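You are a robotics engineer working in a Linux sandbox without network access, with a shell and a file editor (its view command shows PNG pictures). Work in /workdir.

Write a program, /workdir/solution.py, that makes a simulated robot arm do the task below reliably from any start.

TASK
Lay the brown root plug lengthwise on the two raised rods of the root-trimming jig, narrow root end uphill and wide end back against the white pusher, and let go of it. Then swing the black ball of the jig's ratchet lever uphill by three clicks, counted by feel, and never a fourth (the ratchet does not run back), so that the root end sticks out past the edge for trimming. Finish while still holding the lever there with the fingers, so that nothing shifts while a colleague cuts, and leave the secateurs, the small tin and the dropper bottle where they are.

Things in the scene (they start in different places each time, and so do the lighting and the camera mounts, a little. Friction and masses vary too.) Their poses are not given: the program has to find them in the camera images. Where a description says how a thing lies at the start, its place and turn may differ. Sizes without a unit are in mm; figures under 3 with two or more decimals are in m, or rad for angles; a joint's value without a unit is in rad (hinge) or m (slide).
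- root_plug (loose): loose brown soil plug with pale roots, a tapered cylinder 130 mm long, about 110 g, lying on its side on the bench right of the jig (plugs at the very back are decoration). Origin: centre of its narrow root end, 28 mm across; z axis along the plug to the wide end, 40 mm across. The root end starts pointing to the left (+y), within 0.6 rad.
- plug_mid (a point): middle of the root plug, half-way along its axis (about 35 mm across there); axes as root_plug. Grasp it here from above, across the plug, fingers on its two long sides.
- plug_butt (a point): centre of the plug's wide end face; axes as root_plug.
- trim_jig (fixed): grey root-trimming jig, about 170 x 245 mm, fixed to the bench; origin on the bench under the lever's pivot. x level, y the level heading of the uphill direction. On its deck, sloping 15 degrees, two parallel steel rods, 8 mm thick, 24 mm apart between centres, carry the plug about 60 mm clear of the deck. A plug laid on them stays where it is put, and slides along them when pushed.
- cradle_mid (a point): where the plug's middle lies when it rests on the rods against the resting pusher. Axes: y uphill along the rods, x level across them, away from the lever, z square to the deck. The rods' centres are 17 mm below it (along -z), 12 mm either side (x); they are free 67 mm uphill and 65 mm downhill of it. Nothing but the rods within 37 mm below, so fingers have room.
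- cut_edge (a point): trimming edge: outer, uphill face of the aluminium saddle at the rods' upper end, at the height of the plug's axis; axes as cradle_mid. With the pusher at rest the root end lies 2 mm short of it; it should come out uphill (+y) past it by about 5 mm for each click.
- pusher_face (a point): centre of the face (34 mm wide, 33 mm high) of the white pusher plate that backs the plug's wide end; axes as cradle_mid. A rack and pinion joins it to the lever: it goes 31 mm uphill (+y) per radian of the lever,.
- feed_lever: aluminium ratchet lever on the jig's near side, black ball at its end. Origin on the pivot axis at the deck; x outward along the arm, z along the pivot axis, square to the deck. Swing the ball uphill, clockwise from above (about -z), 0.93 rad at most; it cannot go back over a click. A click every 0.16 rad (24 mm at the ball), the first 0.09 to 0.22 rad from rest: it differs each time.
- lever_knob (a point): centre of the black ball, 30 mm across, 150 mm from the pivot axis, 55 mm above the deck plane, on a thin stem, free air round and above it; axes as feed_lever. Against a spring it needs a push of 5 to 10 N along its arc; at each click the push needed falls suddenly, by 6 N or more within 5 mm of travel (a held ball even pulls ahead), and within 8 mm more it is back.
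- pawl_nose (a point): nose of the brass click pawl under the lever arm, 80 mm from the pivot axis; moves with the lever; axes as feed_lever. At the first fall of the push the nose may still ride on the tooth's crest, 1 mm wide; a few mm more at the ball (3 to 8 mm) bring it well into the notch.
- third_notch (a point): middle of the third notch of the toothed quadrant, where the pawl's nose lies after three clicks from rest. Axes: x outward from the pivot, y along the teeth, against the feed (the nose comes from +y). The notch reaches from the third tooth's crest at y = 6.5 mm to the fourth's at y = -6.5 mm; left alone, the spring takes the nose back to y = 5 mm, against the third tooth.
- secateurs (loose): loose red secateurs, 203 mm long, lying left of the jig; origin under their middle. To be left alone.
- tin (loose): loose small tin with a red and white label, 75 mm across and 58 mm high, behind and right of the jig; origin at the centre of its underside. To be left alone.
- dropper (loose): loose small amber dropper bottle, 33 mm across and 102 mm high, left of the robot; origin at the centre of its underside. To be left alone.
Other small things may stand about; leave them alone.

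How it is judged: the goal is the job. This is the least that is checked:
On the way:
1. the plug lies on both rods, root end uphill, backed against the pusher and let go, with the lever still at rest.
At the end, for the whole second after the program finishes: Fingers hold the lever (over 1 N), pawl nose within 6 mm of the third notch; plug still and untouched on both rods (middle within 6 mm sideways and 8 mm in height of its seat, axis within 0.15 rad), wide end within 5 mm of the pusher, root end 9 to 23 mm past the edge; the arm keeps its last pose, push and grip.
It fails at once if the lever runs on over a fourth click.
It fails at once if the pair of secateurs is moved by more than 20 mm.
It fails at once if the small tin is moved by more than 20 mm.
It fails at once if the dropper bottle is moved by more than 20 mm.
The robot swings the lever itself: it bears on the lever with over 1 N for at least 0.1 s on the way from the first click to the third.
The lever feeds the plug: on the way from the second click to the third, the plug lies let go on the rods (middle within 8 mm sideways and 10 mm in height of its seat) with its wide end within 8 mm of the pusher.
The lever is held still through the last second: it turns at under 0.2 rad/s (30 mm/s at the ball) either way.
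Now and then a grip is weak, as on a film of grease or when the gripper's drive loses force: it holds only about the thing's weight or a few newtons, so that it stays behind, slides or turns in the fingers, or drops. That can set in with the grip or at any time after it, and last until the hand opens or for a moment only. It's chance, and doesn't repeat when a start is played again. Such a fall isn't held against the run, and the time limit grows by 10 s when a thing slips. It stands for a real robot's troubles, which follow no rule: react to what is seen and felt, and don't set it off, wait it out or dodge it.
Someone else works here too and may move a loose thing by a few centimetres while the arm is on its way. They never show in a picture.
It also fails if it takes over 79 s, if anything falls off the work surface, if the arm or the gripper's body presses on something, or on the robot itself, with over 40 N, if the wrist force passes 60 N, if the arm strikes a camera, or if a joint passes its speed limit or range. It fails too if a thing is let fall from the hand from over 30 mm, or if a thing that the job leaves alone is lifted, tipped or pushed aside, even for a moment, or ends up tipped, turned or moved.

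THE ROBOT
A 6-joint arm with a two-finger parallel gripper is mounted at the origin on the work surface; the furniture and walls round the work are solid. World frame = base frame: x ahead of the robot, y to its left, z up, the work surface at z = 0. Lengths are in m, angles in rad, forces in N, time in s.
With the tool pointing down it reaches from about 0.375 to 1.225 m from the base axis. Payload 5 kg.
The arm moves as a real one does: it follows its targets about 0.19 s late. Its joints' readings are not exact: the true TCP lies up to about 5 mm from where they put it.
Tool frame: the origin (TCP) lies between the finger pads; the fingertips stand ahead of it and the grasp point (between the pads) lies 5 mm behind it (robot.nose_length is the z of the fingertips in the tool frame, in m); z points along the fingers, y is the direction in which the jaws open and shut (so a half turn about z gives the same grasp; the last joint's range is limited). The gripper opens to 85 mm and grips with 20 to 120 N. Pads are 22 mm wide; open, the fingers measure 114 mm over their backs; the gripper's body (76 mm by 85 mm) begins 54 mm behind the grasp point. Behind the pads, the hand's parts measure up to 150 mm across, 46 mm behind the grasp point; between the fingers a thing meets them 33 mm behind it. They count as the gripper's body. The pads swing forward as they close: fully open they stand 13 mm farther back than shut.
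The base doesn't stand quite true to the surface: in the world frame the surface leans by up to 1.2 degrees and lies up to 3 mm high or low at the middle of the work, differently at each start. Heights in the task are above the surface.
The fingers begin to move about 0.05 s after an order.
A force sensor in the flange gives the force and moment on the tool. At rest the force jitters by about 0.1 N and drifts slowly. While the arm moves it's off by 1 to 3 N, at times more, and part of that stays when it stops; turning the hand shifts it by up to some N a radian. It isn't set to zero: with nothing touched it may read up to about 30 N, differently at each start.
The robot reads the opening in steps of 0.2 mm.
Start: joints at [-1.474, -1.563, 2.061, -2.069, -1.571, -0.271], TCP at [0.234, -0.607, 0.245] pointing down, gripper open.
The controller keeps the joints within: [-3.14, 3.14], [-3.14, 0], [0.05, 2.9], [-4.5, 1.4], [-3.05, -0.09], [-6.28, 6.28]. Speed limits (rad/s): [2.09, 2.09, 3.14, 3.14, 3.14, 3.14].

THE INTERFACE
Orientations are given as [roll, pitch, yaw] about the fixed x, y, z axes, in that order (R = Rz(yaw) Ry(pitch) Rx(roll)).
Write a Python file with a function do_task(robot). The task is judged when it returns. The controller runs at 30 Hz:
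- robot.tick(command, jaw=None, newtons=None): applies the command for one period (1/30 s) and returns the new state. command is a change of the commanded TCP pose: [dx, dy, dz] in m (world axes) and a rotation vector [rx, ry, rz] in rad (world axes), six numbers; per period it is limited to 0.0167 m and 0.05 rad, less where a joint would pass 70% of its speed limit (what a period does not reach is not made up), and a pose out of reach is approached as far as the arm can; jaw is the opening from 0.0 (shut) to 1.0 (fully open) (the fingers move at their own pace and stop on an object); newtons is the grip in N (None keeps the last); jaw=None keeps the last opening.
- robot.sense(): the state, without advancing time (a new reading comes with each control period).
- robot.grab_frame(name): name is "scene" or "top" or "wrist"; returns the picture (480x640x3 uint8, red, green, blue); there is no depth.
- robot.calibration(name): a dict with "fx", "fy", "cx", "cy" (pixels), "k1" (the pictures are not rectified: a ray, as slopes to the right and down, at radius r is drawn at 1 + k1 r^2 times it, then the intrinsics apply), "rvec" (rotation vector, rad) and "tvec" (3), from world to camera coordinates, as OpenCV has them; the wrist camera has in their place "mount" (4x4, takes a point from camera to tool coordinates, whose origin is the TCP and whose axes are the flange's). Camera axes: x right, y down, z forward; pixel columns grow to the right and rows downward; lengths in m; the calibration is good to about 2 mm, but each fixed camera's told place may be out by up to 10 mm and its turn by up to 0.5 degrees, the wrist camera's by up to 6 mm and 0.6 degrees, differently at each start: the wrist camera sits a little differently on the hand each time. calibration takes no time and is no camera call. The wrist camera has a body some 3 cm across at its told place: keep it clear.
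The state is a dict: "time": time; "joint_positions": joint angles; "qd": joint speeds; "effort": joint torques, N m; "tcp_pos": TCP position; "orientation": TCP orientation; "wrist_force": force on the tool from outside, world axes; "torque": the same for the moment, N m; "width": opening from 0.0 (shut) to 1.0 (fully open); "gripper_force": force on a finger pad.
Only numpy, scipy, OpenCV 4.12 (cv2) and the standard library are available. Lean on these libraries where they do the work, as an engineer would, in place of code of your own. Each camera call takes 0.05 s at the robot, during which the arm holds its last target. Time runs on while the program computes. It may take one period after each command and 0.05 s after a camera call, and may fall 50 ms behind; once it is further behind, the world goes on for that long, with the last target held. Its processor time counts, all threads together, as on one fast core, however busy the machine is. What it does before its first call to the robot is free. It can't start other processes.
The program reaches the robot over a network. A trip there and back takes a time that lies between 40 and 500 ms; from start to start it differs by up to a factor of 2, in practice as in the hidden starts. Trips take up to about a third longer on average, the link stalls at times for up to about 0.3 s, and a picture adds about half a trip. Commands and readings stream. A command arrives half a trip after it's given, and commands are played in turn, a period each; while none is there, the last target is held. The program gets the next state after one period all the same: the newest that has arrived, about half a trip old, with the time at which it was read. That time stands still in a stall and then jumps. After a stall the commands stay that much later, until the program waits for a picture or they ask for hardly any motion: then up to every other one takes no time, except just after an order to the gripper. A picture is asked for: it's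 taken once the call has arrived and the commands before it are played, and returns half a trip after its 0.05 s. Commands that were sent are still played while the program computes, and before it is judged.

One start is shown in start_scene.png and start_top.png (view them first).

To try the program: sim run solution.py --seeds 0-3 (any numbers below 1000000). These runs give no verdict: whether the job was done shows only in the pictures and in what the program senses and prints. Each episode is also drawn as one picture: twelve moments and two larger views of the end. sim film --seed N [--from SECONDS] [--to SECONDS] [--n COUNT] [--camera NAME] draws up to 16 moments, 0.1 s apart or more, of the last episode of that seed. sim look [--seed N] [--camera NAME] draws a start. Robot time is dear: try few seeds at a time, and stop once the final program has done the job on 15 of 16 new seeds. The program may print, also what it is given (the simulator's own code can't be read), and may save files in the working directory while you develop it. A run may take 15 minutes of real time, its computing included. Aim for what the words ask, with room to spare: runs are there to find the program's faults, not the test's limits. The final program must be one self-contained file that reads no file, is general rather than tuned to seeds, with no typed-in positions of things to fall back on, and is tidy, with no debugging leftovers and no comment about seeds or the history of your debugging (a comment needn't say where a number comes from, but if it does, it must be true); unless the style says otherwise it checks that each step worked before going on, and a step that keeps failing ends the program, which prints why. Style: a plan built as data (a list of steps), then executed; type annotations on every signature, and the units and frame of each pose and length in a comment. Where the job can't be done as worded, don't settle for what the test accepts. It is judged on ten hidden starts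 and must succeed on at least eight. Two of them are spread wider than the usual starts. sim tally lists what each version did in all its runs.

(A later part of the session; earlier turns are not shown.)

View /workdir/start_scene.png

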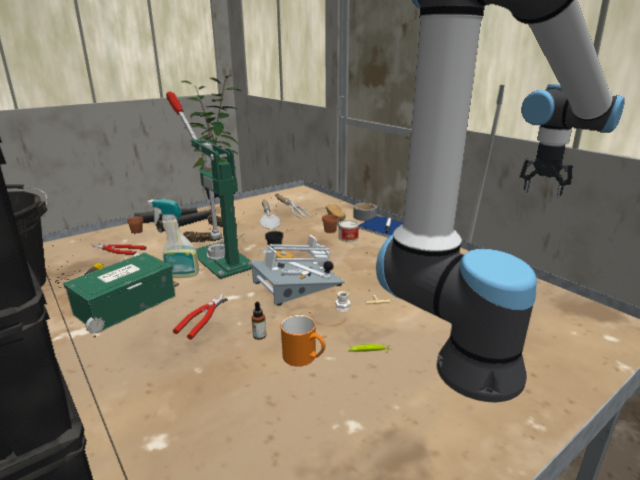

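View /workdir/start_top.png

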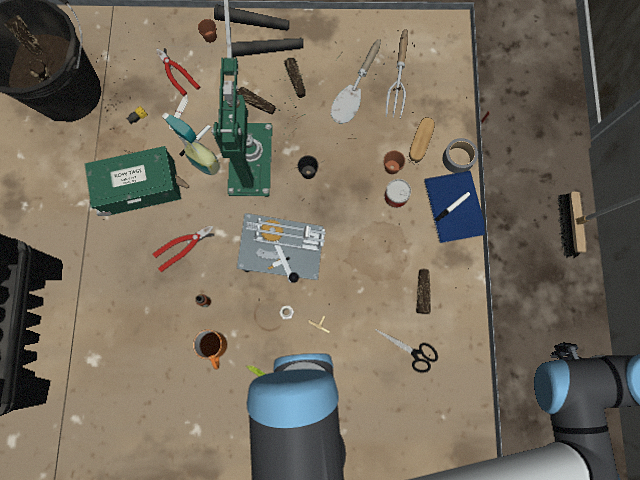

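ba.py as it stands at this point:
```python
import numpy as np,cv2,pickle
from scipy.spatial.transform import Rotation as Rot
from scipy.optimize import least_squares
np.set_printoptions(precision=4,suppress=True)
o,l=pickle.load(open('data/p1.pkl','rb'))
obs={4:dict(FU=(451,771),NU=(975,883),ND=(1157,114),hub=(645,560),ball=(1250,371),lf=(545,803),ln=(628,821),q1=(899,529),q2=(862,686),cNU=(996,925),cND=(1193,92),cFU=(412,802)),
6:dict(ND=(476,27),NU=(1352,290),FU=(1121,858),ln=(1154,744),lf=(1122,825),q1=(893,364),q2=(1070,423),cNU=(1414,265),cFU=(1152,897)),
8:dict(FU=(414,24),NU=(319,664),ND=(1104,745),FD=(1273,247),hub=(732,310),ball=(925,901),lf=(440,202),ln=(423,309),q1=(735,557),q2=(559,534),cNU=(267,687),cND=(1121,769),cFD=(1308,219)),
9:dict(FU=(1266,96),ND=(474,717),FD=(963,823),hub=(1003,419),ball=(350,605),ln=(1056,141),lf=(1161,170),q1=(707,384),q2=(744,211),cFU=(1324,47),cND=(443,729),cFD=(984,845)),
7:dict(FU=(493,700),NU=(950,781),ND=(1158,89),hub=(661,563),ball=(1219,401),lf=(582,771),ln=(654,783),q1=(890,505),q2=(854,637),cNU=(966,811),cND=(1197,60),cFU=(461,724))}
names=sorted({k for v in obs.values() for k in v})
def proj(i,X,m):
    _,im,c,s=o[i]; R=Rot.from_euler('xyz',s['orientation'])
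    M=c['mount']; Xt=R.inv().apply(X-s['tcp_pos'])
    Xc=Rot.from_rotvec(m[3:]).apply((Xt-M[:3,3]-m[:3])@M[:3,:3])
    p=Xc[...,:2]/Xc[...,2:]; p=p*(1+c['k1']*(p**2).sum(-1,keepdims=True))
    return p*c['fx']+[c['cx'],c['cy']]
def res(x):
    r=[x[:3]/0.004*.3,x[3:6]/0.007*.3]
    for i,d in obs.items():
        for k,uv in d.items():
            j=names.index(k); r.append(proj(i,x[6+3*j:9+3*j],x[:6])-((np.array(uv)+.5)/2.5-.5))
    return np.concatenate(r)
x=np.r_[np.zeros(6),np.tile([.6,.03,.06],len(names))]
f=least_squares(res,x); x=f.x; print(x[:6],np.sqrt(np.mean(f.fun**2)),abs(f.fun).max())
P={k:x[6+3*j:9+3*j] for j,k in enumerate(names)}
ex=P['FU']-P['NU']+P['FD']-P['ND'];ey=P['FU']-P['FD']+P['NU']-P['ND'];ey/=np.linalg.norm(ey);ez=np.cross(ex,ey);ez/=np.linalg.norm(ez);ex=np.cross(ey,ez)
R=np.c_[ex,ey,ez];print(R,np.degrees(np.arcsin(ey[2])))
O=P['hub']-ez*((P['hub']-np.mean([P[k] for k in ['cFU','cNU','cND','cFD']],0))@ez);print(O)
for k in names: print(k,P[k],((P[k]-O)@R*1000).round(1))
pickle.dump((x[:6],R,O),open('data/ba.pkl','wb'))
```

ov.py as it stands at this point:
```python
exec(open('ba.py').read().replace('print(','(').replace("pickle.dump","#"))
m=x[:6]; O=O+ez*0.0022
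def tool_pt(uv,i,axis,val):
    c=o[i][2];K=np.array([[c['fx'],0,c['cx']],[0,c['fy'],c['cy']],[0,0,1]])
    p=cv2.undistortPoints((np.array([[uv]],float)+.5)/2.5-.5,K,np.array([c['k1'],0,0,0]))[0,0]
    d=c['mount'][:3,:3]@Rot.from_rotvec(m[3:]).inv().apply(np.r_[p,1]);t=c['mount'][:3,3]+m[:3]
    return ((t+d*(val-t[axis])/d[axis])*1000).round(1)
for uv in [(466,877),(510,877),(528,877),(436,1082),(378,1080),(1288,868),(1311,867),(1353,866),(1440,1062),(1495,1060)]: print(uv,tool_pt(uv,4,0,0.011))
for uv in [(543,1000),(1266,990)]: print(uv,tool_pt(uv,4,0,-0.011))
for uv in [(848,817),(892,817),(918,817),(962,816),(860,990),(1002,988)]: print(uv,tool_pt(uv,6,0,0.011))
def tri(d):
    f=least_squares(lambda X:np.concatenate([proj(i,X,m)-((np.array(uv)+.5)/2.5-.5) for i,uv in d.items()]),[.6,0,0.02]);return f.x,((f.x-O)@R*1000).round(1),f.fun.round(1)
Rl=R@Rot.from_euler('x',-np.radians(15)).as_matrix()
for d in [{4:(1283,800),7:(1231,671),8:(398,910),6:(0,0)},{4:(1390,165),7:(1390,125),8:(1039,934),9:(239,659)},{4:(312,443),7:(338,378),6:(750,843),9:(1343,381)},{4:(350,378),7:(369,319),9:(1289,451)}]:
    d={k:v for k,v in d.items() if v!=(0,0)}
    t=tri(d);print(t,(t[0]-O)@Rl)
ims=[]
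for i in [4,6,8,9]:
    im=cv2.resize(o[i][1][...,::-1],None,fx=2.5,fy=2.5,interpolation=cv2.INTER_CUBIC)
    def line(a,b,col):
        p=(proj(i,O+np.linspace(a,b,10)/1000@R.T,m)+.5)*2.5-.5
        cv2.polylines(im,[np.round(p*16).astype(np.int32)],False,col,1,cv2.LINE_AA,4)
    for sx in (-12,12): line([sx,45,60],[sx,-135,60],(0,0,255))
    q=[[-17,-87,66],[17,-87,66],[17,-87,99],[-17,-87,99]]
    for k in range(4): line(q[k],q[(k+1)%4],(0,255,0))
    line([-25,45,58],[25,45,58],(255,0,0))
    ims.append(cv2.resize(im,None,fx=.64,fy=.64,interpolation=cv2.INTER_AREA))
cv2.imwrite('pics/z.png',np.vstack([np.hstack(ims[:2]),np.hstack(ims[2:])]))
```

```bash
cd /workdir; cat > solution.py <<'E'
"""Lay the root plug on the trimming jig, feed it by three ratchet clicks and hold the lever.

Units are m, rad, N and s. A pose is a 4x4 matrix that takes points from a thing's frame
to the world frame, unless its comment names another. The frames are:
  tool  origin at the TCP, z along the fingers, y along the jaws, x towards the wrist camera
  deck  origin on the lever's pivot at the deck, x away from the lever, y uphill, z out of the deck
  bench origin on the bench under the pivot, x as the deck's, z up from the bench
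  plug  origin at its middle, x towards the wide end, y level, z downward
A lever angle is taken from the deck's -x axis and grows as the ball goes uphill.
"""
from __future__ import annotations

from collections import Counter
from dataclasses import dataclass, field
from typing import Any, Callable, Sequence

import cv2
import numpy as np
from scipy.optimize import least_squares
from scipy.spatial.transform import Rotation

Array = np.ndarray
Pose = np.ndarray


class StepFailed(Exception):
    """A step's check did not pass; the message says why."""


# ---------------------------------------------------------------- geometry

def pose(xyz: Sequence[float] = (0, 0, 0), turn: Sequence[float] = (0, 0, 0)) -> Pose:
    """Pose from a position (m) and a rotation vector (rad), both in the parent frame."""
    out = np.eye(4)
    out[:3, :3] = cv2.Rodrigues(np.asarray(turn, float))[0]
    out[:3, 3] = xyz
    return out


def apply(frame: Pose, points: Array) -> Array:
    """Take points (m) from a frame to its parent."""
    return np.asarray(points) @ frame[:3, :3].T + frame[:3, 3]


def shifted(frame: Pose, offset: Sequence[float]) -> Pose:
    """The pose moved by an offset (m) along its parent's axes."""
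    return pose(offset) @ frame


def heading(frame: Pose) -> float:
    """Yaw (rad) of a frame's x axis in its parent."""
    return float(np.arctan2(frame[1, 0], frame[0, 0]))


def facing_down(xyz: Sequence[float], yaw: float, rise: float = 0.0) -> Pose:
    """Pose at xyz (m), z downward, whose x axis heads along yaw and rises by rise (rad)."""
    return pose(xyz, (0, 0, yaw)) @ pose(turn=(0, -rise, 0)) @ pose(turn=(np.pi, 0, 0))


def gap(a: Pose, b: Pose) -> tuple[float, float]:
    """Distance (m) between two poses and the angle (rad) between their x axes."""
    cosine = np.clip(a[:3, 0] @ b[:3, 0], -1, 1)
    return float(np.linalg.norm(a[:3, 3] - b[:3, 3])), float(np.arccos(cosine))


def box(xs: Sequence[float], ys: Sequence[float], zs: Sequence[float]) -> Array:
    """Corners (m) of a box with the given limits."""
    return np.array([(x, y, z) for x in xs for y in ys for z in zs])


def disc(centre: Sequence[float], radius: float, axes: Sequence[int] = (0, 1)) -> Array:
    """Rim points (m) of a disc that spans two coordinate axes."""
    angles = np.linspace(0, 2 * np.pi, 48, endpoint=False)
    return np.add(centre, radius * np.c_[np.cos(angles), np.sin(angles)] @ np.eye(3)[list(axes)])


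def sphere(radius: float) -> Array:
    """Surface points (m) of a sphere about the origin."""
    return np.vstack([disc((0, 0, radius * np.sin(a)), radius * np.cos(a))
                      for a in np.linspace(-1.5, 1.5, 21)])


def cone(half_length: float, narrow: float, wide: float) -> Array:
    """End rims (m) of a tapered cylinder along x, given its two radii."""
    return np.vstack([disc((-half_length, 0, 0), narrow, (1, 2)), disc((half_length, 0, 0), wide, (1, 2))])


# ---------------------------------------------------------------- what the things are like

@dataclass(frozen=True)
class Shape:
    """A convex part whose outline can be found in a picture."""
    points: Array           # m, in the frame of the thing it belongs to
    cue: str                # the cue that is higher inside the outline than outside
    reach: float = np.inf   # px, widest search in which it is not mistaken for a neighbour
    on_hand: bool = False


SLOPE = np.radians(15)
DECK_IN_BENCH = pose((0, 0, 0.054), (SLOPE, 0, 0))
DECK = Shape(box((-0.118, 0.050), (-0.161, 0.082), (-0.002,)), "grey")                # deck frame
SCREWS = [Shape(disc((x, y, 0.001), 0.005), "bright", reach=6)                        # deck frame
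          for x in (-0.108, 0.040) for y in (-0.1505, 0.070)]
PINION = disc((0, 0, 0.042), 0.030)                                                   # m, deck frame
PLUG_SEAT = facing_down((0, -0.022, 0.077), -np.pi / 2, 0.057)  # deck frame; the taper tilts it

BALL_WIDTH = 0.030                      # m
BALL = Shape(sphere(BALL_WIDTH / 2), "dark")
LEVER_RADIUS, BALL_HEIGHT = 0.150, 0.055    # m, ball centre from the pivot axis and over the deck
LEVER_REST = -0.534                     # rad, first guess for the fit
CLICK_PITCH = 0.16                      # rad
FIRST_CLICK = (0.09, 0.22)              # rad from rest, earliest and latest
CLICKS = 3

PLUG = Shape(cone(0.065, 0.014, 0.020), "dark")                                       # plug frame
PLUG_HEIGHT, PLUG_RISE = 0.017, 0.046   # m and rad, its middle and its axis as it lies on the bench
PLUG_WIDTHS = (0.028, 0.042)            # m, openings at which the pads can be on the plug
PLUG_IN_HAND = pose((0, 0, 0.0015))     # tool frame; leaves the fingertips 6 mm over the bench

FULL_OPENING = 0.085                    # m
OPEN_TIPS = [Shape(box((-0.007, 0.0098), (side * 0.0425, side * 0.050), (-0.005, 0.001)), "dark", on_hand=True)
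             for side in (-1, 1)]       # tool frame, as the wrist camera sees the open fingertips

# Coarse patterns: outlines (m) seen from above, each with the weight of the mean cue inside it.
JIG_PATTERN = [(apply(DECK_IN_BENCH, DECK.points), 1.5),
               (box((-0.145, 0.077), (-0.185, 0.107), (0,)), -1.2),
               (apply(DECK_IN_BENCH, PINION), -0.3)]
PLUG_PATTERN = [(PLUG.points, 2.0), (cone(0.080, 0.026, 0.032), -2.0)]


def ball_pose(angle: float) -> Pose:
    """Deck-frame pose of the ball at a lever angle: x to the pivot, y along its travel, z up."""
    return pose(turn=(0, 0, -angle)) @ pose((-LEVER_RADIUS, 0, BALL_HEIGHT))


# ---------------------------------------------------------------- vision

class View:
    """One picture, reduced to cues measured against the colour of the bench."""

    def __init__(self, image: Array, lens: dict[str, Any], camera: Pose, tool: Pose | None = None) -> None:
        self.camera, self.tool = camera, tool   # world poses when the picture was taken
        self.matrix = np.array([[lens["fx"], 0, lens["cx"]], [0, lens["fy"], lens["cy"]], [0, 0, 1]])
        self.distortion = np.array([lens["k1"], 0, 0, 0])
        self.hidden = np.zeros(image.shape[:2], np.uint8)
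        colour = cv2.GaussianBlur(image.astype(np.float32), (0, 0), 0.8)
        few = colour[::6, ::6].reshape(-1, 3)
        warm = few[few[:, 0] >= np.quantile(few[:, 0] / (few[:, 2] + 1), 0.6) * few[:, 2]]
        red, green, blue = cv2.split(colour / np.quantile(warm, 0.6, axis=0).astype(np.float32))
        level = np.maximum(np.maximum(red, green), blue)
        rootless = cv2.morphologyEx(level, cv2.MORPH_OPEN, cv2.getStructuringElement(cv2.MORPH_ELLIPSE, (5, 5)))
        self.cues = {"grey": np.clip(4 * (blue - red) / (blue + red + 0.1), -1, 1),
                     "dark": np.clip(2 * (0.85 - rootless), 0, 1.5),
                     "bright": 2 * green}
        self.slopes = {name: cv2.merge([cv2.Sobel(cue, -1, 1, 0, scale=1 / 8), cv2.Sobel(cue, -1, 0, 1, scale=1 / 8)])
                       for name, cue in self.cues.items()}

    def project(self, points: Array) -> Array:
        """Pixels of camera-frame points (m)."""
        return cv2.projectPoints(points, np.zeros(3), np.zeros(3), self.matrix, self.distortion)[0][:, 0]

    def hide_fingers(self, opening: float) -> None:
        """Mark the pixels that the fingers may cover at an opening (m)."""
        tool = np.linalg.inv(self.camera) @ self.tool
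        tip = 0.016 - 0.013 * (opening / FULL_OPENING) ** 2     # m, tool z with a margin
        for side in (-1, 1):
            inner = side * (opening / 2 - 0.002)
            finger = np.vstack([box((-0.012, 0.013), (inner, inner + side * 0.016), (tip,)),
                                box((-0.012, 0.020), (inner, inner + side * 0.040), (tip - 0.045,))])
            cv2.fillConvexPoly(self.hidden, cv2.convexHull(self.project(apply(tool, finger)).astype(np.int32)), 1)

    def match(self, cue: str, pattern: Sequence[tuple[Array, float]], plane: Pose,
              half_size: float, cell: float) -> tuple[float, Pose]:
        """Score and world pose of a pattern's best match on a square about a plane's origin.

        half_size is half the square's side and cell the step of the search, both in m.
        """
        count = int(half_size / cell)
        to_plane = np.array([[cell, 0, -count * cell], [0, cell, -count * cell], [0, 0, 1]])
        to_camera = (np.linalg.inv(self.camera) @ plane)[:3, [0, 1, 3]] @ to_plane
        maps = cv2.initUndistortRectifyMap(self.matrix, self.distortion, np.linalg.inv(to_camera), np.eye(3),
                                           (2 * count + 1, 2 * count + 1), cv2.CV_32FC1)
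        flat = cv2.remap(np.minimum(self.cues[cue], 1) * (1 - self.hidden), *maps, cv2.INTER_LINEAR)
        middle = int(max(np.linalg.norm(points[:, :2], axis=1).max() for points, _ in pattern) / cell) + 1
        best = (-np.inf, plane)
        for yaw in np.radians(np.arange(0, 360, 6)):
            kernel = np.zeros((2 * middle + 1, 2 * middle + 1), np.float32)
            for points, weight in pattern:
                corners = apply(pose(turn=(0, 0, yaw)), points)[:, :2] / cell + middle
                area = cv2.fillConvexPoly(np.zeros_like(kernel), cv2.convexHull(corners.round().astype(np.int32)), 1)
                kernel += weight * area / area.sum()
            _, score, _, cell_at = cv2.minMaxLoc(cv2.filter2D(flat, -1, kernel, borderType=cv2.BORDER_CONSTANT))
            if score > best[0]:
                best = (score, plane @ pose((*(np.array(cell_at) - count) * cell, 0), (0, 0, yaw)))
        return best

    def edges(self, shape: Shape, seen: Pose, reach: float) -> tuple[Array, Array, Array, int]:
        """Search up to reach (px) across the outline of a shape at a camera-frame pose.

        Returns the outline points (m, shape frame) at which an edge was found, their normals
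        and the edges' pixels, and how many points were searched.
        """
        pixels = self.project(apply(seen, shape.points))
        loop = cv2.convexHull(pixels.astype(np.float32), returnPoints=False)[:, 0]
        loop = np.r_[loop, loop[0]]
        sides = np.diff(pixels[loop], axis=0)
        lengths = np.linalg.norm(sides, axis=1) + 1e-9
        run = np.r_[0, np.cumsum(lengths)]
        stations = np.linspace(0, run[-1], int(np.clip(run[-1] / 5, 16, 160)), endpoint=False) + 0.01
        points = np.column_stack([np.interp(stations, run, axis) for axis in shape.points[loop].T])
        normals = (sides[:, ::-1] * (1, -1) / lengths[:, None])[np.searchsorted(run, stations) - 1]
        starts = self.project(apply(seen, points))
        offsets = np.linspace(-reach, reach, 61)
        probes = (starts[:, None] + offsets[:, None] * normals[:, None]).astype(np.float32)
        fall = -np.einsum("nkc,nc->nk", cv2.remap(self.slopes[shape.cue], probes, None, cv2.INTER_CUBIC), normals)
        fall *= 1 - 0.4 * (offsets / reach) ** 2
        visible = np.all((starts > 3) & (starts < np.array(self.hidden.shape[::-1]) - 4), axis=1)
        if shape.on_hand:
            visible &= points[:, 2] > shape.points[:, 2].min() + 1e-4     # the finger goes on behind its tip
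        else:
            covered = cv2.remap(self.hidden, probes, None, cv2.INTER_NEAREST) > 0
            fall[covered] = 0
            visible &= ~covered[:, len(offsets) // 2]
        found = visible & (fall.max(axis=1) > 0.05)
        hits = starts + offsets[fall.argmax(axis=1), None] * normals
        return points[found], normals[found], hits[found], int(visible.sum())


def fit_outlines(sightings: Sequence[tuple[View, Shape]], place: Callable[[Array], list[Pose]],
                 spread: Sequence[float], reaches: Sequence[float]) -> tuple[Array, Array]:
    """Find the parameters that lay shapes' outlines on the edges in their pictures.

    place gives each sighting's camera-frame pose for a set of parameters, whose prior is zero
    with the given spread; reaches (px) narrows the search. Returns the parameters and, for
    each sighting, the share of its visible outline that ends up on an edge.
    """
    scaled = np.zeros(len(spread))
    for reach in reaches:
        found = {i: view.edges(shape, seen, reach)
                 for i, ((view, shape), seen) in enumerate(zip(sightings, place(scaled * spread)))
                 if reach <= shape.reach}
        found = {i: edges for i, edges in found.items() if len(edges[0])}

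        def misses(values: Array) -> dict[int, Array]:
            seen = place(values * spread)
            return {i: np.sum((sightings[i][0].project(apply(seen[i], points)) - hits) * normals, axis=1)
                    for i, (points, normals, hits, _) in found.items()}

        def residuals(values: Array) -> Array:
            soft = max(reach / 4, 1.0)      # px, beyond which an edge counts as a stray one
            miss = np.concatenate([np.zeros(0), *misses(values).values()]) / soft
            return np.r_[0.5 * np.sign(miss) * np.sqrt(np.log1p(miss ** 2)), values / soft]

        scaled = least_squares(residuals, scaled, method="lm", max_nfev=4 * (len(spread) + 1),
                               xtol=1e-3, ftol=1e-3).x
    shares = np.zeros(len(sightings))
    for i, miss in misses(scaled).items():
        shares[i] = np.sum(np.abs(miss) < 2.0) / max(found[i][3], 12)
    return scaled * spread, shares


def fit_jig(views: Sequence[View], deck: Pose) -> tuple[Pose, float, Pose]:
    """Fit the jig and the open fingertips in wrist views taken at different headings.

    Returns the deck's world pose, the lever angle (rad), and the wrist camera's true pose
    in the frame of the told one.
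    """
    sightings = [(view, shape) for view in views for shape in (DECK, BALL, *SCREWS, *OPEN_TIPS)]

    def place(x: Array) -> list[Pose]:
        jig, error = deck @ pose(x[:3], x[3:6]), pose(x[7:10], x[10:])
        ball = jig @ ball_pose(LEVER_REST + x[6])
        poses = []
        for view in views:
            inverse = np.linalg.inv(view.camera @ error)
            poses += [inverse @ jig, inverse @ ball] + [inverse @ jig] * len(SCREWS) + [inverse @ view.tool] * 2
        return poses

    spread = [0.02, 0.02, 0.01, 0.02, 0.02, 0.1, 0.03] + [0.004] * 3 + [0.007] * 3
    x, shares = fit_outlines(sightings, place, spread, (40, 30, 16, 8, 5, 3))
    shares = shares.reshape(len(views), -1)
    print(f"  outline on edges: deck {shares[:, 0].round(2)}, ball {shares[:, 1].round(2)}")
    if shares[:, 0].min() < 0.5 or shares[:, 1].min() < 0.4:
        raise StepFailed("the jig's outline does not fit the wrist pictures")
    return deck @ pose(x[:3], x[3:6]), LEVER_REST + x[6], pose(x[7:10], x[10:])


def fit_plug(view: View, guesses: Sequence[Pose], spread: Sequence[float], reach: float) -> tuple[Pose, float]:
    """World pose of the plug, refined from the best guess, and the share of its outline that fits.

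    spread is the doubt in a guess along its x, y and z (m) and about its y and z (rad).
    """
    inverse = np.linalg.inv(view.camera)
    fits = []
    for guess in guesses:
        x, shares = fit_outlines([(view, PLUG)], lambda x: [inverse @ guess @ pose(x[:3], (0, *x[3:]))],
                                 spread, (reach, reach, reach / 2, 5, 4))
        fits.append((guess @ pose(x[:3], (0, *x[3:])), float(shares[0])))
    best = max(fits, key=lambda fit: fit[1])
    return facing_down(best[0][:3, 3], heading(best[0]), np.arcsin(best[0][2, 0])), best[1]


# ---------------------------------------------------------------- the arm

RATE = 30                       # commands a second
SPEED, TURN_RATE = 0.42, 1.35   # m/s and rad/s, peaks in free air
HEADINGS = (-5.2, 2.6)          # rad, hand headings that keep the last joint inside its range
CLEAR_HEIGHT = 0.19             # m, world z of the TCP at which hand and plug pass over the jig


class Arm:
    """Streams smooth moves to the robot and keeps track of the commanded pose."""

    def __init__(self, robot: Any) -> None:
        self.robot = robot
        self.state = robot.sense()
        self.target = self.tool                 # commanded world pose of the tool
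        self.yaw = heading(self.target)         # rad, not wrapped
        self.mount = np.array(robot.calibration("wrist")["mount"])  # wrist camera, tool frame
        self.offset = np.zeros(3)               # N, tool frame, the reading with nothing touched

    @property
    def tool(self) -> Pose:
        """World pose of the tool as last read."""
        return pose(self.state["tcp_pos"], Rotation.from_euler("xyz", self.state["orientation"]).as_rotvec())

    @property
    def opening(self) -> float:
        """Gap (m) between the pads."""
        return self.state["width"] * FULL_OPENING

    @property
    def force(self) -> Array:
        """Force (N, world axes) on the tool since it was last zeroed."""
        return self.state["wrist_force"] - self.tool[:3, :3] @ self.offset

    def step(self, target: Pose, opening: float | None = None, newtons: float | None = None) -> None:
        """Command a nearby world pose, and perhaps an opening (m), for one period."""
        turn = Rotation.from_matrix(target[:3, :3] @ self.target[:3, :3].T).as_rotvec()
        jaw = None if opening is None else opening / FULL_OPENING
        self.state = self.robot.tick(np.r_[target[:3, 3] - self.target[:3, 3], turn], jaw, newtons)
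        self.yaw += (heading(target) - self.yaw + np.pi) % (2 * np.pi) - np.pi
        self.target = target

    def wait(self, seconds: float, until: Callable[[], bool] = lambda: False) -> bool:
        """Hold the target for a time or until a condition holds; tell whether it did."""
        for _ in range(round(seconds * RATE)):
            self.step(self.target)
            if until():
                return True
        return False

    def move(self, goal: Pose, speed: float = SPEED, stop: Callable[[], bool] = lambda: False) -> bool:
        """Stream a straight move to a world pose; False if stop cut it short."""
        start = self.target
        spin = (heading(goal) - self.yaw + np.pi) % (2 * np.pi) - np.pi
        if not HEADINGS[0] < self.yaw + spin < HEADINGS[1]:
            spin -= 2 * np.pi * np.sign(self.yaw + spin)
        lean = Rotation.from_matrix((pose(turn=(0, 0, spin)) @ start)[:3, :3].T @ goal[:3, :3]).as_rotvec()
        travel = goal[:3, 3] - start[:3, 3]
        cruise = max(np.linalg.norm(travel) / speed, np.hypot(spin, np.linalg.norm(lean)) / TURN_RATE)
        pace = np.convolve(np.ones(int(cruise * RATE) + 1), np.hanning(14)[1:-1])
        for part in np.cumsum(pace) / pace.sum():
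            target = pose(turn=(0, 0, part * spin)) @ start @ pose(turn=part * lean)
            target[:3, 3] = start[:3, 3] + part * travel
            self.step(target)
            if stop():
                return False
        return True

    def travel(self, goal: Pose, stop: Callable[[], bool] = lambda: False) -> bool:
        """Like move, but go over the things on the bench unless the goal is close by."""
        route = [goal]
        distance, angle = gap(self.target, goal)
        if distance > 0.09 or angle > 0.5:
            route = [shifted(end, (0, 0, CLEAR_HEIGHT - end[2, 3]))
                     for end in (self.target, goal) if end[2, 3] < CLEAR_HEIGHT - 0.02] + route
        return all(self.move(waypoint, stop=stop) for waypoint in route)

    def arrived(self) -> bool:
        """Whether the tool is read at its target."""
        distance, angle = gap(self.tool, self.target)
        return distance < 0.0005 and angle < 0.003

    def zero_force(self) -> None:
        """Take the present reading as that with nothing touched."""
        self.offset = self.tool[:3, :3].T @ self.state["wrist_force"]

    def set_jaws(self, opening: float, newtons: float | None = None) -> None:
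        """Order an opening (m) without waiting for it."""
        self.step(self.target, opening, newtons)

    def open(self, opening: float) -> None:
        """Open the jaws to an opening (m) and wait for it."""
        self.set_jaws(opening)
        if not self.wait(2.5, lambda: self.opening > opening - 0.004):
            raise StepFailed("the fingers do not open")

    def close(self, newtons: float) -> None:
        """Close the jaws and wait until they have stopped."""
        before = self.opening
        self.set_jaws(0.0, newtons)
        self.wait(2.0, lambda: self.opening < before - 0.003)
        for _ in range(12):
            before, read_at = self.opening, self.state["time"]
            self.wait(1.0, lambda: self.state["time"] > read_at + 0.12)
            if before - self.opening < 0.0005:
                return

    def look(self) -> View:
        """A wrist picture, taken once the arm has come to rest."""
        self.wait(0.45, self.arrived)
        for _ in range(4):
            image = self.robot.grab_frame("wrist")
            self.state = self.robot.sense()
            if self.arrived():
                break
            self.wait(0.2)
        view = View(image, self.robot.calibration("wrist"), self.tool @ self.mount, self.tool)
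        view.hide_fingers(self.opening)
        return view

    def look_from_top(self) -> View:
        """A picture from the fixed overhead camera."""
        lens = self.robot.calibration("top")
        return View(self.robot.grab_frame("top"), lens, np.linalg.inv(pose(lens["tvec"], lens["rvec"])))

    def viewpoint(self, point: Array, yaw: float, distance: float) -> Pose:
        """Upright tool pose that shows a world point (m) above the fingers, from a distance (m)."""
        tool = facing_down((0, 0, 0), yaw)
        return shifted(tool, point - apply(tool @ self.mount, (0, -0.08 * distance, distance)))

    def touch(self, direction: Array, limit: float, newtons: float = 3.0, speed: float = 0.004) -> bool:
        """Creep up to limit (m) along a world direction, and end where something was first felt."""
        self.wait(1.5, self.arrived)
        self.zero_force()
        start, touched = self.target, []

        def felt() -> bool:
            if -self.force @ direction > newtons:
                touched.append(float((self.tool[:3, 3] - start[:3, 3]) @ direction))
            else:
                touched.clear()
            return len(touched) >= 2

        if self.move(shifted(start, limit * direction), speed, felt) and not self.wait(
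                1.2, lambda: felt() or self.arrived()) or not touched:
            return False
        self.move(shifted(start, (touched[0] - 0.0003) * direction))
        return True


# ---------------------------------------------------------------- the job

PLUG_OPENING, BALL_OPENING = 0.060, 0.060   # m
PLUG_GRIP, BALL_GRIP = 45.0, 40.0           # N
BUMP = 10.0                                 # N, an unplanned contact


@dataclass
class Job:
    """The arm and what is known so far."""
    arm: Arm
    home: Pose                                                  # world pose of the tool at the start
    deck: Pose = field(default_factory=lambda: np.eye(4))       # world pose
    plug: Pose = field(default_factory=lambda: np.eye(4))       # world pose when last seen
    held: Pose = field(default_factory=lambda: np.eye(4))       # the plug in the tool frame
    rest: float = 0.0                                           # rad, lever angle at rest
    lever: float = 0.0                                          # rad, lever angle when last seen
    clicks: list[float] = field(default_factory=list)           # rad, lever angles of the clicks

    @property
    def bench(self) -> Pose:
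        """World pose of the bench frame."""
        return self.deck @ np.linalg.inv(DECK_IN_BENCH)

    def hand_on_ball(self, angle: float) -> Pose:
        """World pose of the tool holding the ball at a lever angle, jaws along the ball's travel."""
        return self.deck @ ball_pose(angle) @ pose(turn=(np.pi, 0, 0))


def spot_plug(job: Job, view: View, centre: Array, half_size: float) -> tuple[Pose, float]:
    """Search a square (half side in m) about a world point for the plug; return as fit_plug does."""
    x, y, _ = apply(np.linalg.inv(job.bench), centre)
    score, found = view.match("dark", PLUG_PATTERN, job.bench @ pose((x, y, PLUG_HEIGHT)), half_size, 0.003)
    guesses = [found @ facing_down((0, 0, 0), yaw, PLUG_RISE) for yaw in (0, np.pi)]
    reach = 0.010 * view.matrix[0, 0] / gap(view.camera, found)[0]
    plug, share = fit_plug(view, guesses, (0.01, 0.01, 0.001, 0.01, 0.1), max(reach, 5))
    print(f"  plug at {plug[:3, 3].round(4)}, heading {heading(plug):.2f}, match {score:.2f}, fit {share:.2f}")
    return plug, share if score > 0.3 else 0.0


def spot_plug_from_top(job: Job, view: View) -> None:
    """Find the plug on or to the right of the jig, short of the decoration at the back."""
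    job.plug, share = spot_plug(job, view, job.deck[:3, 3] + (-0.12, -0.27, 0), 0.36)
    if share < 0.5:
        raise StepFailed("the overhead camera does not show the plug")


def survey(job: Job) -> None:
    """Find the jig and the plug roughly in the overhead picture."""
    view = job.arm.look_from_top()
    score, found = view.match("grey", JIG_PATTERN, pose((0.7, 0, DECK_IN_BENCH[2, 3])), 0.55, 0.005)
    print(f"  jig at {found[:2, 3].round(3)}, heading {heading(found):.2f}, match {score:.2f}")
    if score < 0.3:
        raise StepFailed("the overhead camera does not show the jig")
    job.deck = found @ pose(turn=(SLOPE, 0, 0))
    spot_plug_from_top(job, view)


def measure_jig(job: Job) -> None:
    """Measure the jig, and where the wrist camera really sits, from two headings."""
    arm = job.arm
    centre = apply(job.deck, (-0.045, -0.040, 0.02))
    views = []
    for turn in (0.0, -np.pi / 2):
        arm.travel(arm.viewpoint(centre, heading(job.deck) + turn, 0.35))
        views.append(arm.look())
    job.deck, job.rest, error = fit_jig(views, job.deck)
    job.lever = job.rest
    arm.mount = arm.mount @ error
    print(f"  pivot at {job.deck[:3, 3].round(4)}, lever at {job.rest:.3f}, camera off by {error[:3, 3].round(4)}")


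def over_plug(job: Job, height: float) -> Pose:
    """World pose of the tool a height (m) above its grasp of the plug."""
    return shifted(job.plug @ np.linalg.inv(PLUG_IN_HAND), (0, 0, height))


def find_plug(job: Job) -> None:
    """Find the plug with the wrist camera and hover just over it, looking until it stays put."""
    arm = job.arm
    arm.set_jaws(PLUG_OPENING)
    arm.travel(arm.viewpoint(job.plug[:3, 3], heading(job.plug), 0.32))
    plug, share = spot_plug(job, arm.look(), job.plug[:3, 3], 0.2)
    for _ in range(3):
        if share < 0.5:
            raise StepFailed("the wrist camera does not show the plug")
        job.plug = plug
        arm.move(over_plug(job, max(0.05, min(arm.target[2, 3], CLEAR_HEIGHT) - plug[2, 3] - 0.03)))
        arm.move(over_plug(job, 0.05))
        plug, share = spot_plug(job, arm.look(), job.plug[:3, 3], 0.15)
        distance, angle = gap(plug, job.plug)
        if share >= 0.5 and distance < 0.008 and angle < 0.1:
            job.plug = plug
            return
    raise StepFailed("the plug does not stay where it was seen")


def plug_lost(arm: Arm) -> bool:
    """Whether the pads are no longer a plug's width apart."""
    return not PLUG_WIDTHS[0] < arm.opening < PLUG_WIDTHS[1]


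def see_plug_in_hand(job: Job) -> None:
    """Measure how the plug lies between the pads."""
    view = job.arm.look()
    plug, share = fit_plug(view, [view.tool @ job.held], (0.01, 0.001, 0.003, 0.1, 0.02), 30)
    job.plug, job.held = plug, np.linalg.inv(view.tool) @ plug
    print(f"  plug in hand at {job.held[:3, 3].round(4)}, turned {gap(job.held, PLUG_IN_HAND)[1]:.3f}, fit {share:.2f}")
    if plug_lost(job.arm) or share < 0.35:
        raise StepFailed("the plug is not in the hand")


def pick_plug(job: Job) -> None:
    """Grasp the plug across its middle, lift it and see that it came along."""
    arm = job.arm
    grasp = over_plug(job, 0.0)
    arm.zero_force()
    if not arm.move(grasp, 0.08, lambda: np.linalg.norm(arm.force) > BUMP):
        arm.move(over_plug(job, 0.06))
        raise StepFailed("the fingers met something on the way down")
    arm.wait(0.3)
    arm.close(PLUG_GRIP)
    print(f"  gripped {arm.opening:.4f} m with {arm.state['gripper_force']:.0f} N")
    if plug_lost(arm):
        raise StepFailed("the fingers missed the plug")
    job.held = PLUG_IN_HAND
    arm.move(over_plug(job, 0.03), 0.15)
    see_plug_in_hand(job)


def over_seat(job: Job, uphill: float, height: float) -> Pose:
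    """World pose of the tool with the held plug uphill of and above its seat (m, deck axes)."""
    return job.deck @ shifted(PLUG_SEAT, (0, uphill, height)) @ np.linalg.inv(job.held)


def carry_plug(job: Job) -> None:
    """Bring the plug over the rods and see how it lies in the hand there."""
    if not job.arm.travel(over_seat(job, 0.008, 0.035), lambda: plug_lost(job.arm)):
        raise StepFailed("the plug fell from the hand")
    see_plug_in_hand(job)


def seat_plug(job: Job) -> None:
    """Lower the plug onto the rods and slide it back against the pusher, both by touch."""
    arm = job.arm
    arm.move(over_seat(job, 0.005, 0.003), 0.08)
    on_rods = arm.touch(-job.deck[:3, 2], 0.006)
    at_pusher = arm.touch(-job.deck[:3, 1], 0.008)
    seated = apply(np.linalg.inv(job.deck), (arm.target @ job.held)[:3, 3]) - PLUG_SEAT[:3, 3]
    print(f"  felt the rods: {on_rods}, the pusher: {at_pusher}, {seated.round(4)} from the seat")


def release_plug(job: Job) -> None:
    """Let go, draw back and see that the plug lies on the rods against the pusher."""
    arm = job.arm
    arm.open(PLUG_OPENING)
    arm.move(shifted(arm.target, 0.06 * job.deck[:3, 2]))
    job.plug, share = fit_plug(arm.look(), [job.deck @ PLUG_SEAT], (0.01, 0.004, 0.002, 0.03, 0.05), 25)
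    seen = np.linalg.inv(job.deck) @ job.plug
    off, angle = seen[:3, 3] - PLUG_SEAT[:3, 3], gap(seen, PLUG_SEAT)[1]
    print(f"  plug {off.round(4)} from its seat, turned {angle:.3f}, fit {share:.2f}")
    if share < 0.4 or np.any(np.abs(off) > (0.004, 0.0035, 0.006)) or angle > 0.1:
        raise StepFailed("the plug does not lie in its seat")


def grasp_ball(job: Job) -> None:
    """Look at the ball from just above it and take it between the pads."""
    arm = job.arm
    arm.open(BALL_OPENING)
    arm.travel(job.hand_on_ball(job.lever) @ pose((0, 0, -0.06)))
    view = arm.look()
    deck = np.linalg.inv(view.camera) @ job.deck
    x, shares = fit_outlines([(view, BALL)], lambda x: [deck @ ball_pose(job.lever + x[0]) @ pose((x[1], 0, x[2]))],
                             (0.1, 0.002, 0.001), (50, 30, 12, 5, 3))
    print(f"  ball off by {x.round(4)}, fit {shares[0]:.2f}")
    if shares[0] < 0.5:
        raise StepFailed("the wrist camera does not show the ball")
    job.lever += x[0]
    arm.zero_force()
    arm.move(job.hand_on_ball(job.lever + 0.004), 0.12)
    arm.wait(1.5, arm.arrived)
    arm.zero_force()
    arm.close(BALL_GRIP)
    print(f"  gripped {arm.opening:.4f} m with {arm.state['gripper_force']:.0f} N, force {arm.force.round(1)}")
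    if abs(arm.opening - BALL_WIDTH) > 0.004:
        raise StepFailed("the fingers missed the ball")


def swing_lever(job: Job) -> None:
    """Swing the ball uphill, counting the falls of the push, and stop inside the third notch."""
    arm = job.arm
    angle = job.lever + 0.004
    trace: list[tuple[float, float]] = []   # lever angle (rad) and push (N) since the last click
    for _ in range(20 * RATE):
        if len(job.clicks) == CLICKS:
            goal = job.clicks[-1] + 0.06
        else:
            goal = (job.clicks[-1] + CLICK_PITCH if job.clicks else job.rest + FIRST_CLICK[1]) + 0.06
        angle += np.clip(goal - angle, -0.003, 0.003)
        arm.step(job.hand_on_ball(angle))
        x, y, _ = apply(np.linalg.inv(job.deck), arm.tool[:3, 3])
        at = float(np.arctan2(y, -x))
        push = float(-arm.force @ (job.deck @ ball_pose(at))[:3, 1])
        if not job.clicks or at > job.clicks[-1] + CLICK_PITCH / 2:
            trace.append((at, push))
            if max(p for a, p in trace if a > at - 0.045) - push > 4.5:
                job.clicks.append(at)
                trace.clear()
                print(f"  click {len(job.clicks)} at {at - job.rest:.3f} rad")
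        if len(job.clicks) == CLICKS and abs(at - goal) < 0.01 and angle == goal:
            return
    raise StepFailed("three clicks were not felt")


def hold_lever(job: Job) -> None:
    """Come to rest and see that the fingers still hold the ball."""
    job.arm.wait(1.0)
    print(f"  gripped {job.arm.opening:.4f} m with {job.arm.state['gripper_force']:.0f} N")


@dataclass(frozen=True)
class Step:
    """One step of the plan. If it fails, the plan goes on from back_to."""
    action: Callable[[Job], None]
    back_to: Callable[[Job], None]
    tries: int = 3


PLAN = [
    Step(survey, back_to=survey),
    Step(measure_jig, back_to=measure_jig),
    Step(find_plug, back_to=find_plug),
    Step(pick_plug, back_to=find_plug),
    Step(carry_plug, back_to=find_plug),
    Step(seat_plug, back_to=find_plug),
    Step(release_plug, back_to=find_plug),
    Step(grasp_ball, back_to=grasp_ball),
    Step(swing_lever, back_to=grasp_ball),
    Step(hold_lever, back_to=grasp_ball),
]


def do_task(robot: Any) -> None:
    """Run the plan, going back after a failed step until that step is out of tries."""
    arm = Arm(robot)
    job = Job(arm, home=arm.target)
    actions = [step.action for step in PLAN]
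    failures: Counter[int] = Counter()
    index = 0
    while index < len(PLAN):
        step = PLAN[index]
        print(f"{arm.state['time']:5.1f} s  {step.action.__name__}")
        try:
            step.action(job)
            index += 1
        except StepFailed as reason:
            failures[index] += 1
            print(f"  failed: {reason}")
            if failures[index] >= step.tries:
                print(f"Giving up: {step.action.__name__} failed {step.tries} times; last, {reason}.")
                return
            index = actions.index(step.back_to)
    print(f"{arm.state['time']:5.1f} s  done: the lever is held in its third notch")
E
cat > off.py <<'E'
import pickle,time,sys
import solution as S
from solution import *
np.set_printoptions(precision=4,suppress=True)
def tool(s): return pose(s['tcp_pos'],Rotation.from_euler('xyz',s['orientation']).as_rotvec())
def mk(n,im,c,s,err=np.eye(4)):
    if n!='wrist': return View(im,c,np.linalg.inv(pose(c['tvec'],c['rvec'])))
    v=View(im,c,tool(s)@c['mount']@err,tool(s));v.hide_fingers(s['width']*.085);return v
def draw(im,v,items):
    im=im[...,::-1].copy(); im[v.hidden>0]=im[v.hidden>0]//2+40
    for sh,T in items:
        p=v.project(apply(np.linalg.inv(v.camera)@T,sh.points))
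        cv2.polylines(im,[cv2.convexHull((p*16).astype(np.int32))],True,(0,255,0),1,cv2.LINE_AA,4)
    return im
def grid(ims,fn,n=3):
    ims=ims+[ims[0]*0]*(-len(ims)%n); cv2.imwrite(fn,np.vstack([np.hstack(ims[k:k+n]) for k in range(0,len(ims),n)]))
if __name__=='__main__':
    o,l=pickle.load(open('data/p1.pkl','rb'))
    class A:
        def look_from_top(s): return mk('top',s.im,o[0][2],None)
    a=A();job=Job(a,None)
    for i in list(range(1,27))+[0]:
        a.im=cv2.imread('pics/look_%d.png'%i)[...,::-1] if i else o[0][1]
        t=time.process_time()
        try: survey(job)
        except StepFailed as e: print(e)
    print(time.process_time()-t)
    m,R,O=pickle.load(open('data/ba.pkl','rb'));print(m,O+R[:,2]*.0022,R[:,2])
    for idx in [(4,8),(4,9),(7,8),(8,9),(4,7,8,9)]:
        t=time.process_time()
        d,r,e=fit_jig([mk(*o[i]) for i in idx],job.deck);M=o[4][2]['mount']
        print(idx,d[:3,3],d[:3,2],r,(M@e-M)[:3,3],cv2.Rodrigues(e[:3,:3])[0].T,time.process_time()-t)
    job.deck=d;ims=[]
    for i in (4,8,9):
        v=mk(*o[i],e);ims.append(draw(o[i][1],v,[(s,d) for s in [DECK]+SCREWS]+[(BALL,d@ball_pose(r))]+[(s,v.tool) for s in OPEN_TIPS]))
    for i in (3,10,11):
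        t=time.process_time();v=mk(*o[i],e);p,sh=spot_plug(job,v,job.plug[:3,3],.2);ims.append(draw(o[i][1],v,[(PLUG,p)]));print(time.process_time()-t)
    grid(ims,'pics/z.png')
E
python3 off.py
```

View /workdir/pics/z.png

```text
  jig at [0.655 0.16 ], heading 0.21, match 0.51
  plug at [ 0.6015 -0.2461  0.017 ], heading -2.85, match 0.82, fit 1.00
  jig at [0.64  0.075], heading -0.21, match 0.47
  plug at [ 0.4617 -0.4083  0.0169], heading 2.35, match 0.79, fit 1.00
  jig at [0.635 0.065], heading -0.10, match 0.45
  plug at [ 0.5612 -0.3012  0.0169], heading 0.41, match 0.78, fit 1.00
  jig at [0.635 0.11 ], heading -0.21, match 0.48
  plug at [ 0.5355 -0.2561  0.017 ], heading 1.81, match 0.80, fit 1.00
  jig at [0.645 0.135], heading -0.10, match 0.47
  plug at [ 0.4181 -0.3289  0.017 ], heading -0.30, match 0.78, fit 1.00
  jig at [0.66 0.08], heading -0.21, match 0.44
  plug at [ 0.4691 -0.2736  0.0169], heading -0.96, match 0.66, fit 1.00
  jig at [0.635 0.07 ], heading -0.10, match 0.49
  plug at [ 0.541  -0.1771  0.017 ], heading -2.60, match 0.77, fit 1.00
  jig at [0.615 0.16 ], heading 0.21, match 0.44
  plug at [ 0.5348 -0.296   0.0169], heading -1.27, match 0.77, fit 1.00
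  jig at [0.665 0.055], heading 0.00, match 0.48
  plug at [ 0.6232 -0.2168  0.0169], heading -1.72, match 0.76, fit 1.00
  jig at [0.655 0.095], heading -0.10, match 0.47
  plug at [ 0.4793 -0.3141  0.0169], heading -1.02, match 0.73, fit 1.00
  jig at [0.625 0.075], heading -0.21, match 0.50
  plug at [ 0.4467 -0.2018  0.0169], heading -1.99, match 0.81, fit 1.00
  jig at [0.635 0.155], heading -0.21, match 0.47
  plug at [ 0.6263 -0.2237  0.017 ], heading 1.32, match 0.75, fit 1.00
  jig at [0.675 0.135], heading -0.10, match 0.44
  plug at [ 0.6454 -0.2308  0.0169], heading -0.65, match 0.64, fit 1.00
  jig at [0.64  0.085], heading 0.10, match 0.47
  plug at [ 0.4018 -0.3558  0.017 ], heading 0.49, match 0.81, fit 1.00
  jig at [0.655 0.125], heading -0.31, match 0.44
  plug at [ 0.4325 -0.3535  0.017 ], heading 2.96, match 0.65, fit 1.00
  jig at [0.655 0.08 ], heading -0.21, match 0.47
  plug at [ 0.4877 -0.2348  0.017 ], heading 1.55, match 0.77, fit 1.00
  jig at [0.67 0.06], heading -0.10, match 0.45
  plug at [ 0.5229 -0.2154  0.017 ], heading -2.09, match 0.64, fit 1.00
  jig at [0.645 0.11 ], heading -0.31, match 0.49
  plug at [ 0.4323 -0.3052  0.0169], heading -1.47, match 0.85, fit 1.00
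  jig at [0.635 0.15 ], heading -0.21, match 0.44
  plug at [ 0.5274 -0.1507  0.017 ], heading -2.44, match 0.74, fit 1.00
  jig at [0.625 0.115], heading 0.10, match 0.48
  plug at [ 0.5636 -0.3175  0.017 ], heading -2.48, match 0.55, fit 1.00
  jig at [0.64 0.12], heading -0.21, match 0.44
  plug at [ 0.5902 -0.2087  0.017 ], heading -0.29, match 0.71, fit 1.00
  jig at [0.62 0.06], heading 0.00, match 0.51
  plug at [ 0.5962 -0.2377  0.0169], heading -1.50, match 0.75, fit 1.00
  jig at [0.65  0.135], heading -0.21, match 0.47
  plug at [ 0.6095 -0.2883  0.0169], heading -1.25, match 0.74, fit 1.00
  jig at [0.65  0.075], heading -0.10, match 0.43
  plug at [ 0.6188 -0.2163  0.017 ], heading 2.47, match 0.67, fit 1.00
  jig at [0.63 0.06], heading -0.10, match 0.45
  plug at [ 0.5206 -0.209   0.0169], heading 1.70, match 0.64, fit 1.00
  jig at [0.64  0.075], heading 0.00, match 0.44
  plug at [ 0.4446 -0.2174  0.017 ], heading 3.09, match 0.62, fit 1.00
  jig at [0.64 0.06], heading -0.31, match 0.47
  plug at [ 0.5406 -0.178   0.017 ], heading 1.66, match 0.84, fit 1.00
0.30085797599999964
[ 0.0028 -0.0041  0.0039 -0.0022 -0.0084 -0.0032] [0.6317 0.0605 0.0594] [-0.066  -0.2609  0.9631]
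  outline on edges: deck [0.93 0.88], ball [1.   0.87]
(4, 8) [0.6319 0.0602 0.0607] [-0.0703 -0.2614  0.9627] -0.5372519081935238 [ 0.0036 -0.0033  0.0034] [[-0.0003  0.0054  0.0055]] 0.18168786000000026
  outline on edges: deck [0.93 0.84], ball [1.   0.82]
(4, 9) [0.6317 0.0604 0.0604] [-0.069  -0.2587  0.9635] -0.5376406308425188 [ 0.0036 -0.0034  0.0034] [[0.0001 0.0063 0.0056]] 0.19280204300000037
  outline on edges: deck [0.94 0.88], ball [1.   0.87]
(7, 8) [0.6318 0.0602 0.0607] [-0.0691 -0.2608  0.9629] -0.5370237208739703 [ 0.0037 -0.0034  0.0034] [[-0.001   0.0061  0.0054]] 0.17757224500000035
  outline on edges: deck [0.88 0.84], ball [0.87 0.85]
(8, 9) [0.6318 0.0603 0.0603] [-0.0645 -0.2586  0.9638] -0.5355503048499243 [ 0.0037 -0.0035  0.0034] [[-0.0009  0.0067  0.0047]] 0.18533197400000034
  outline on edges: deck [0.93 0.95 0.89 0.84], ball [1.   1.   0.87 0.85]
(4, 7, 8, 9) [0.6318 0.0603 0.0604] [-0.0684 -0.26    0.9632] -0.536894788297441 [ 0.0036 -0.0034  0.0034] [[-0.0005  0.0061  0.0057]] 0.33862199000000004
  plug at [ 0.5395 -0.1785  0.0203], heading 1.67, match 0.88, fit 0.95
0.10839995400000113
  plug at [ 0.5393 -0.1774  0.0209], heading 1.67, match 0.87, fit 0.85
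0.11005411600000059
  plug at [ 0.5394 -0.1774  0.0214], heading 1.66, match 0.87, fit 0.74
0.11522860200000018
```

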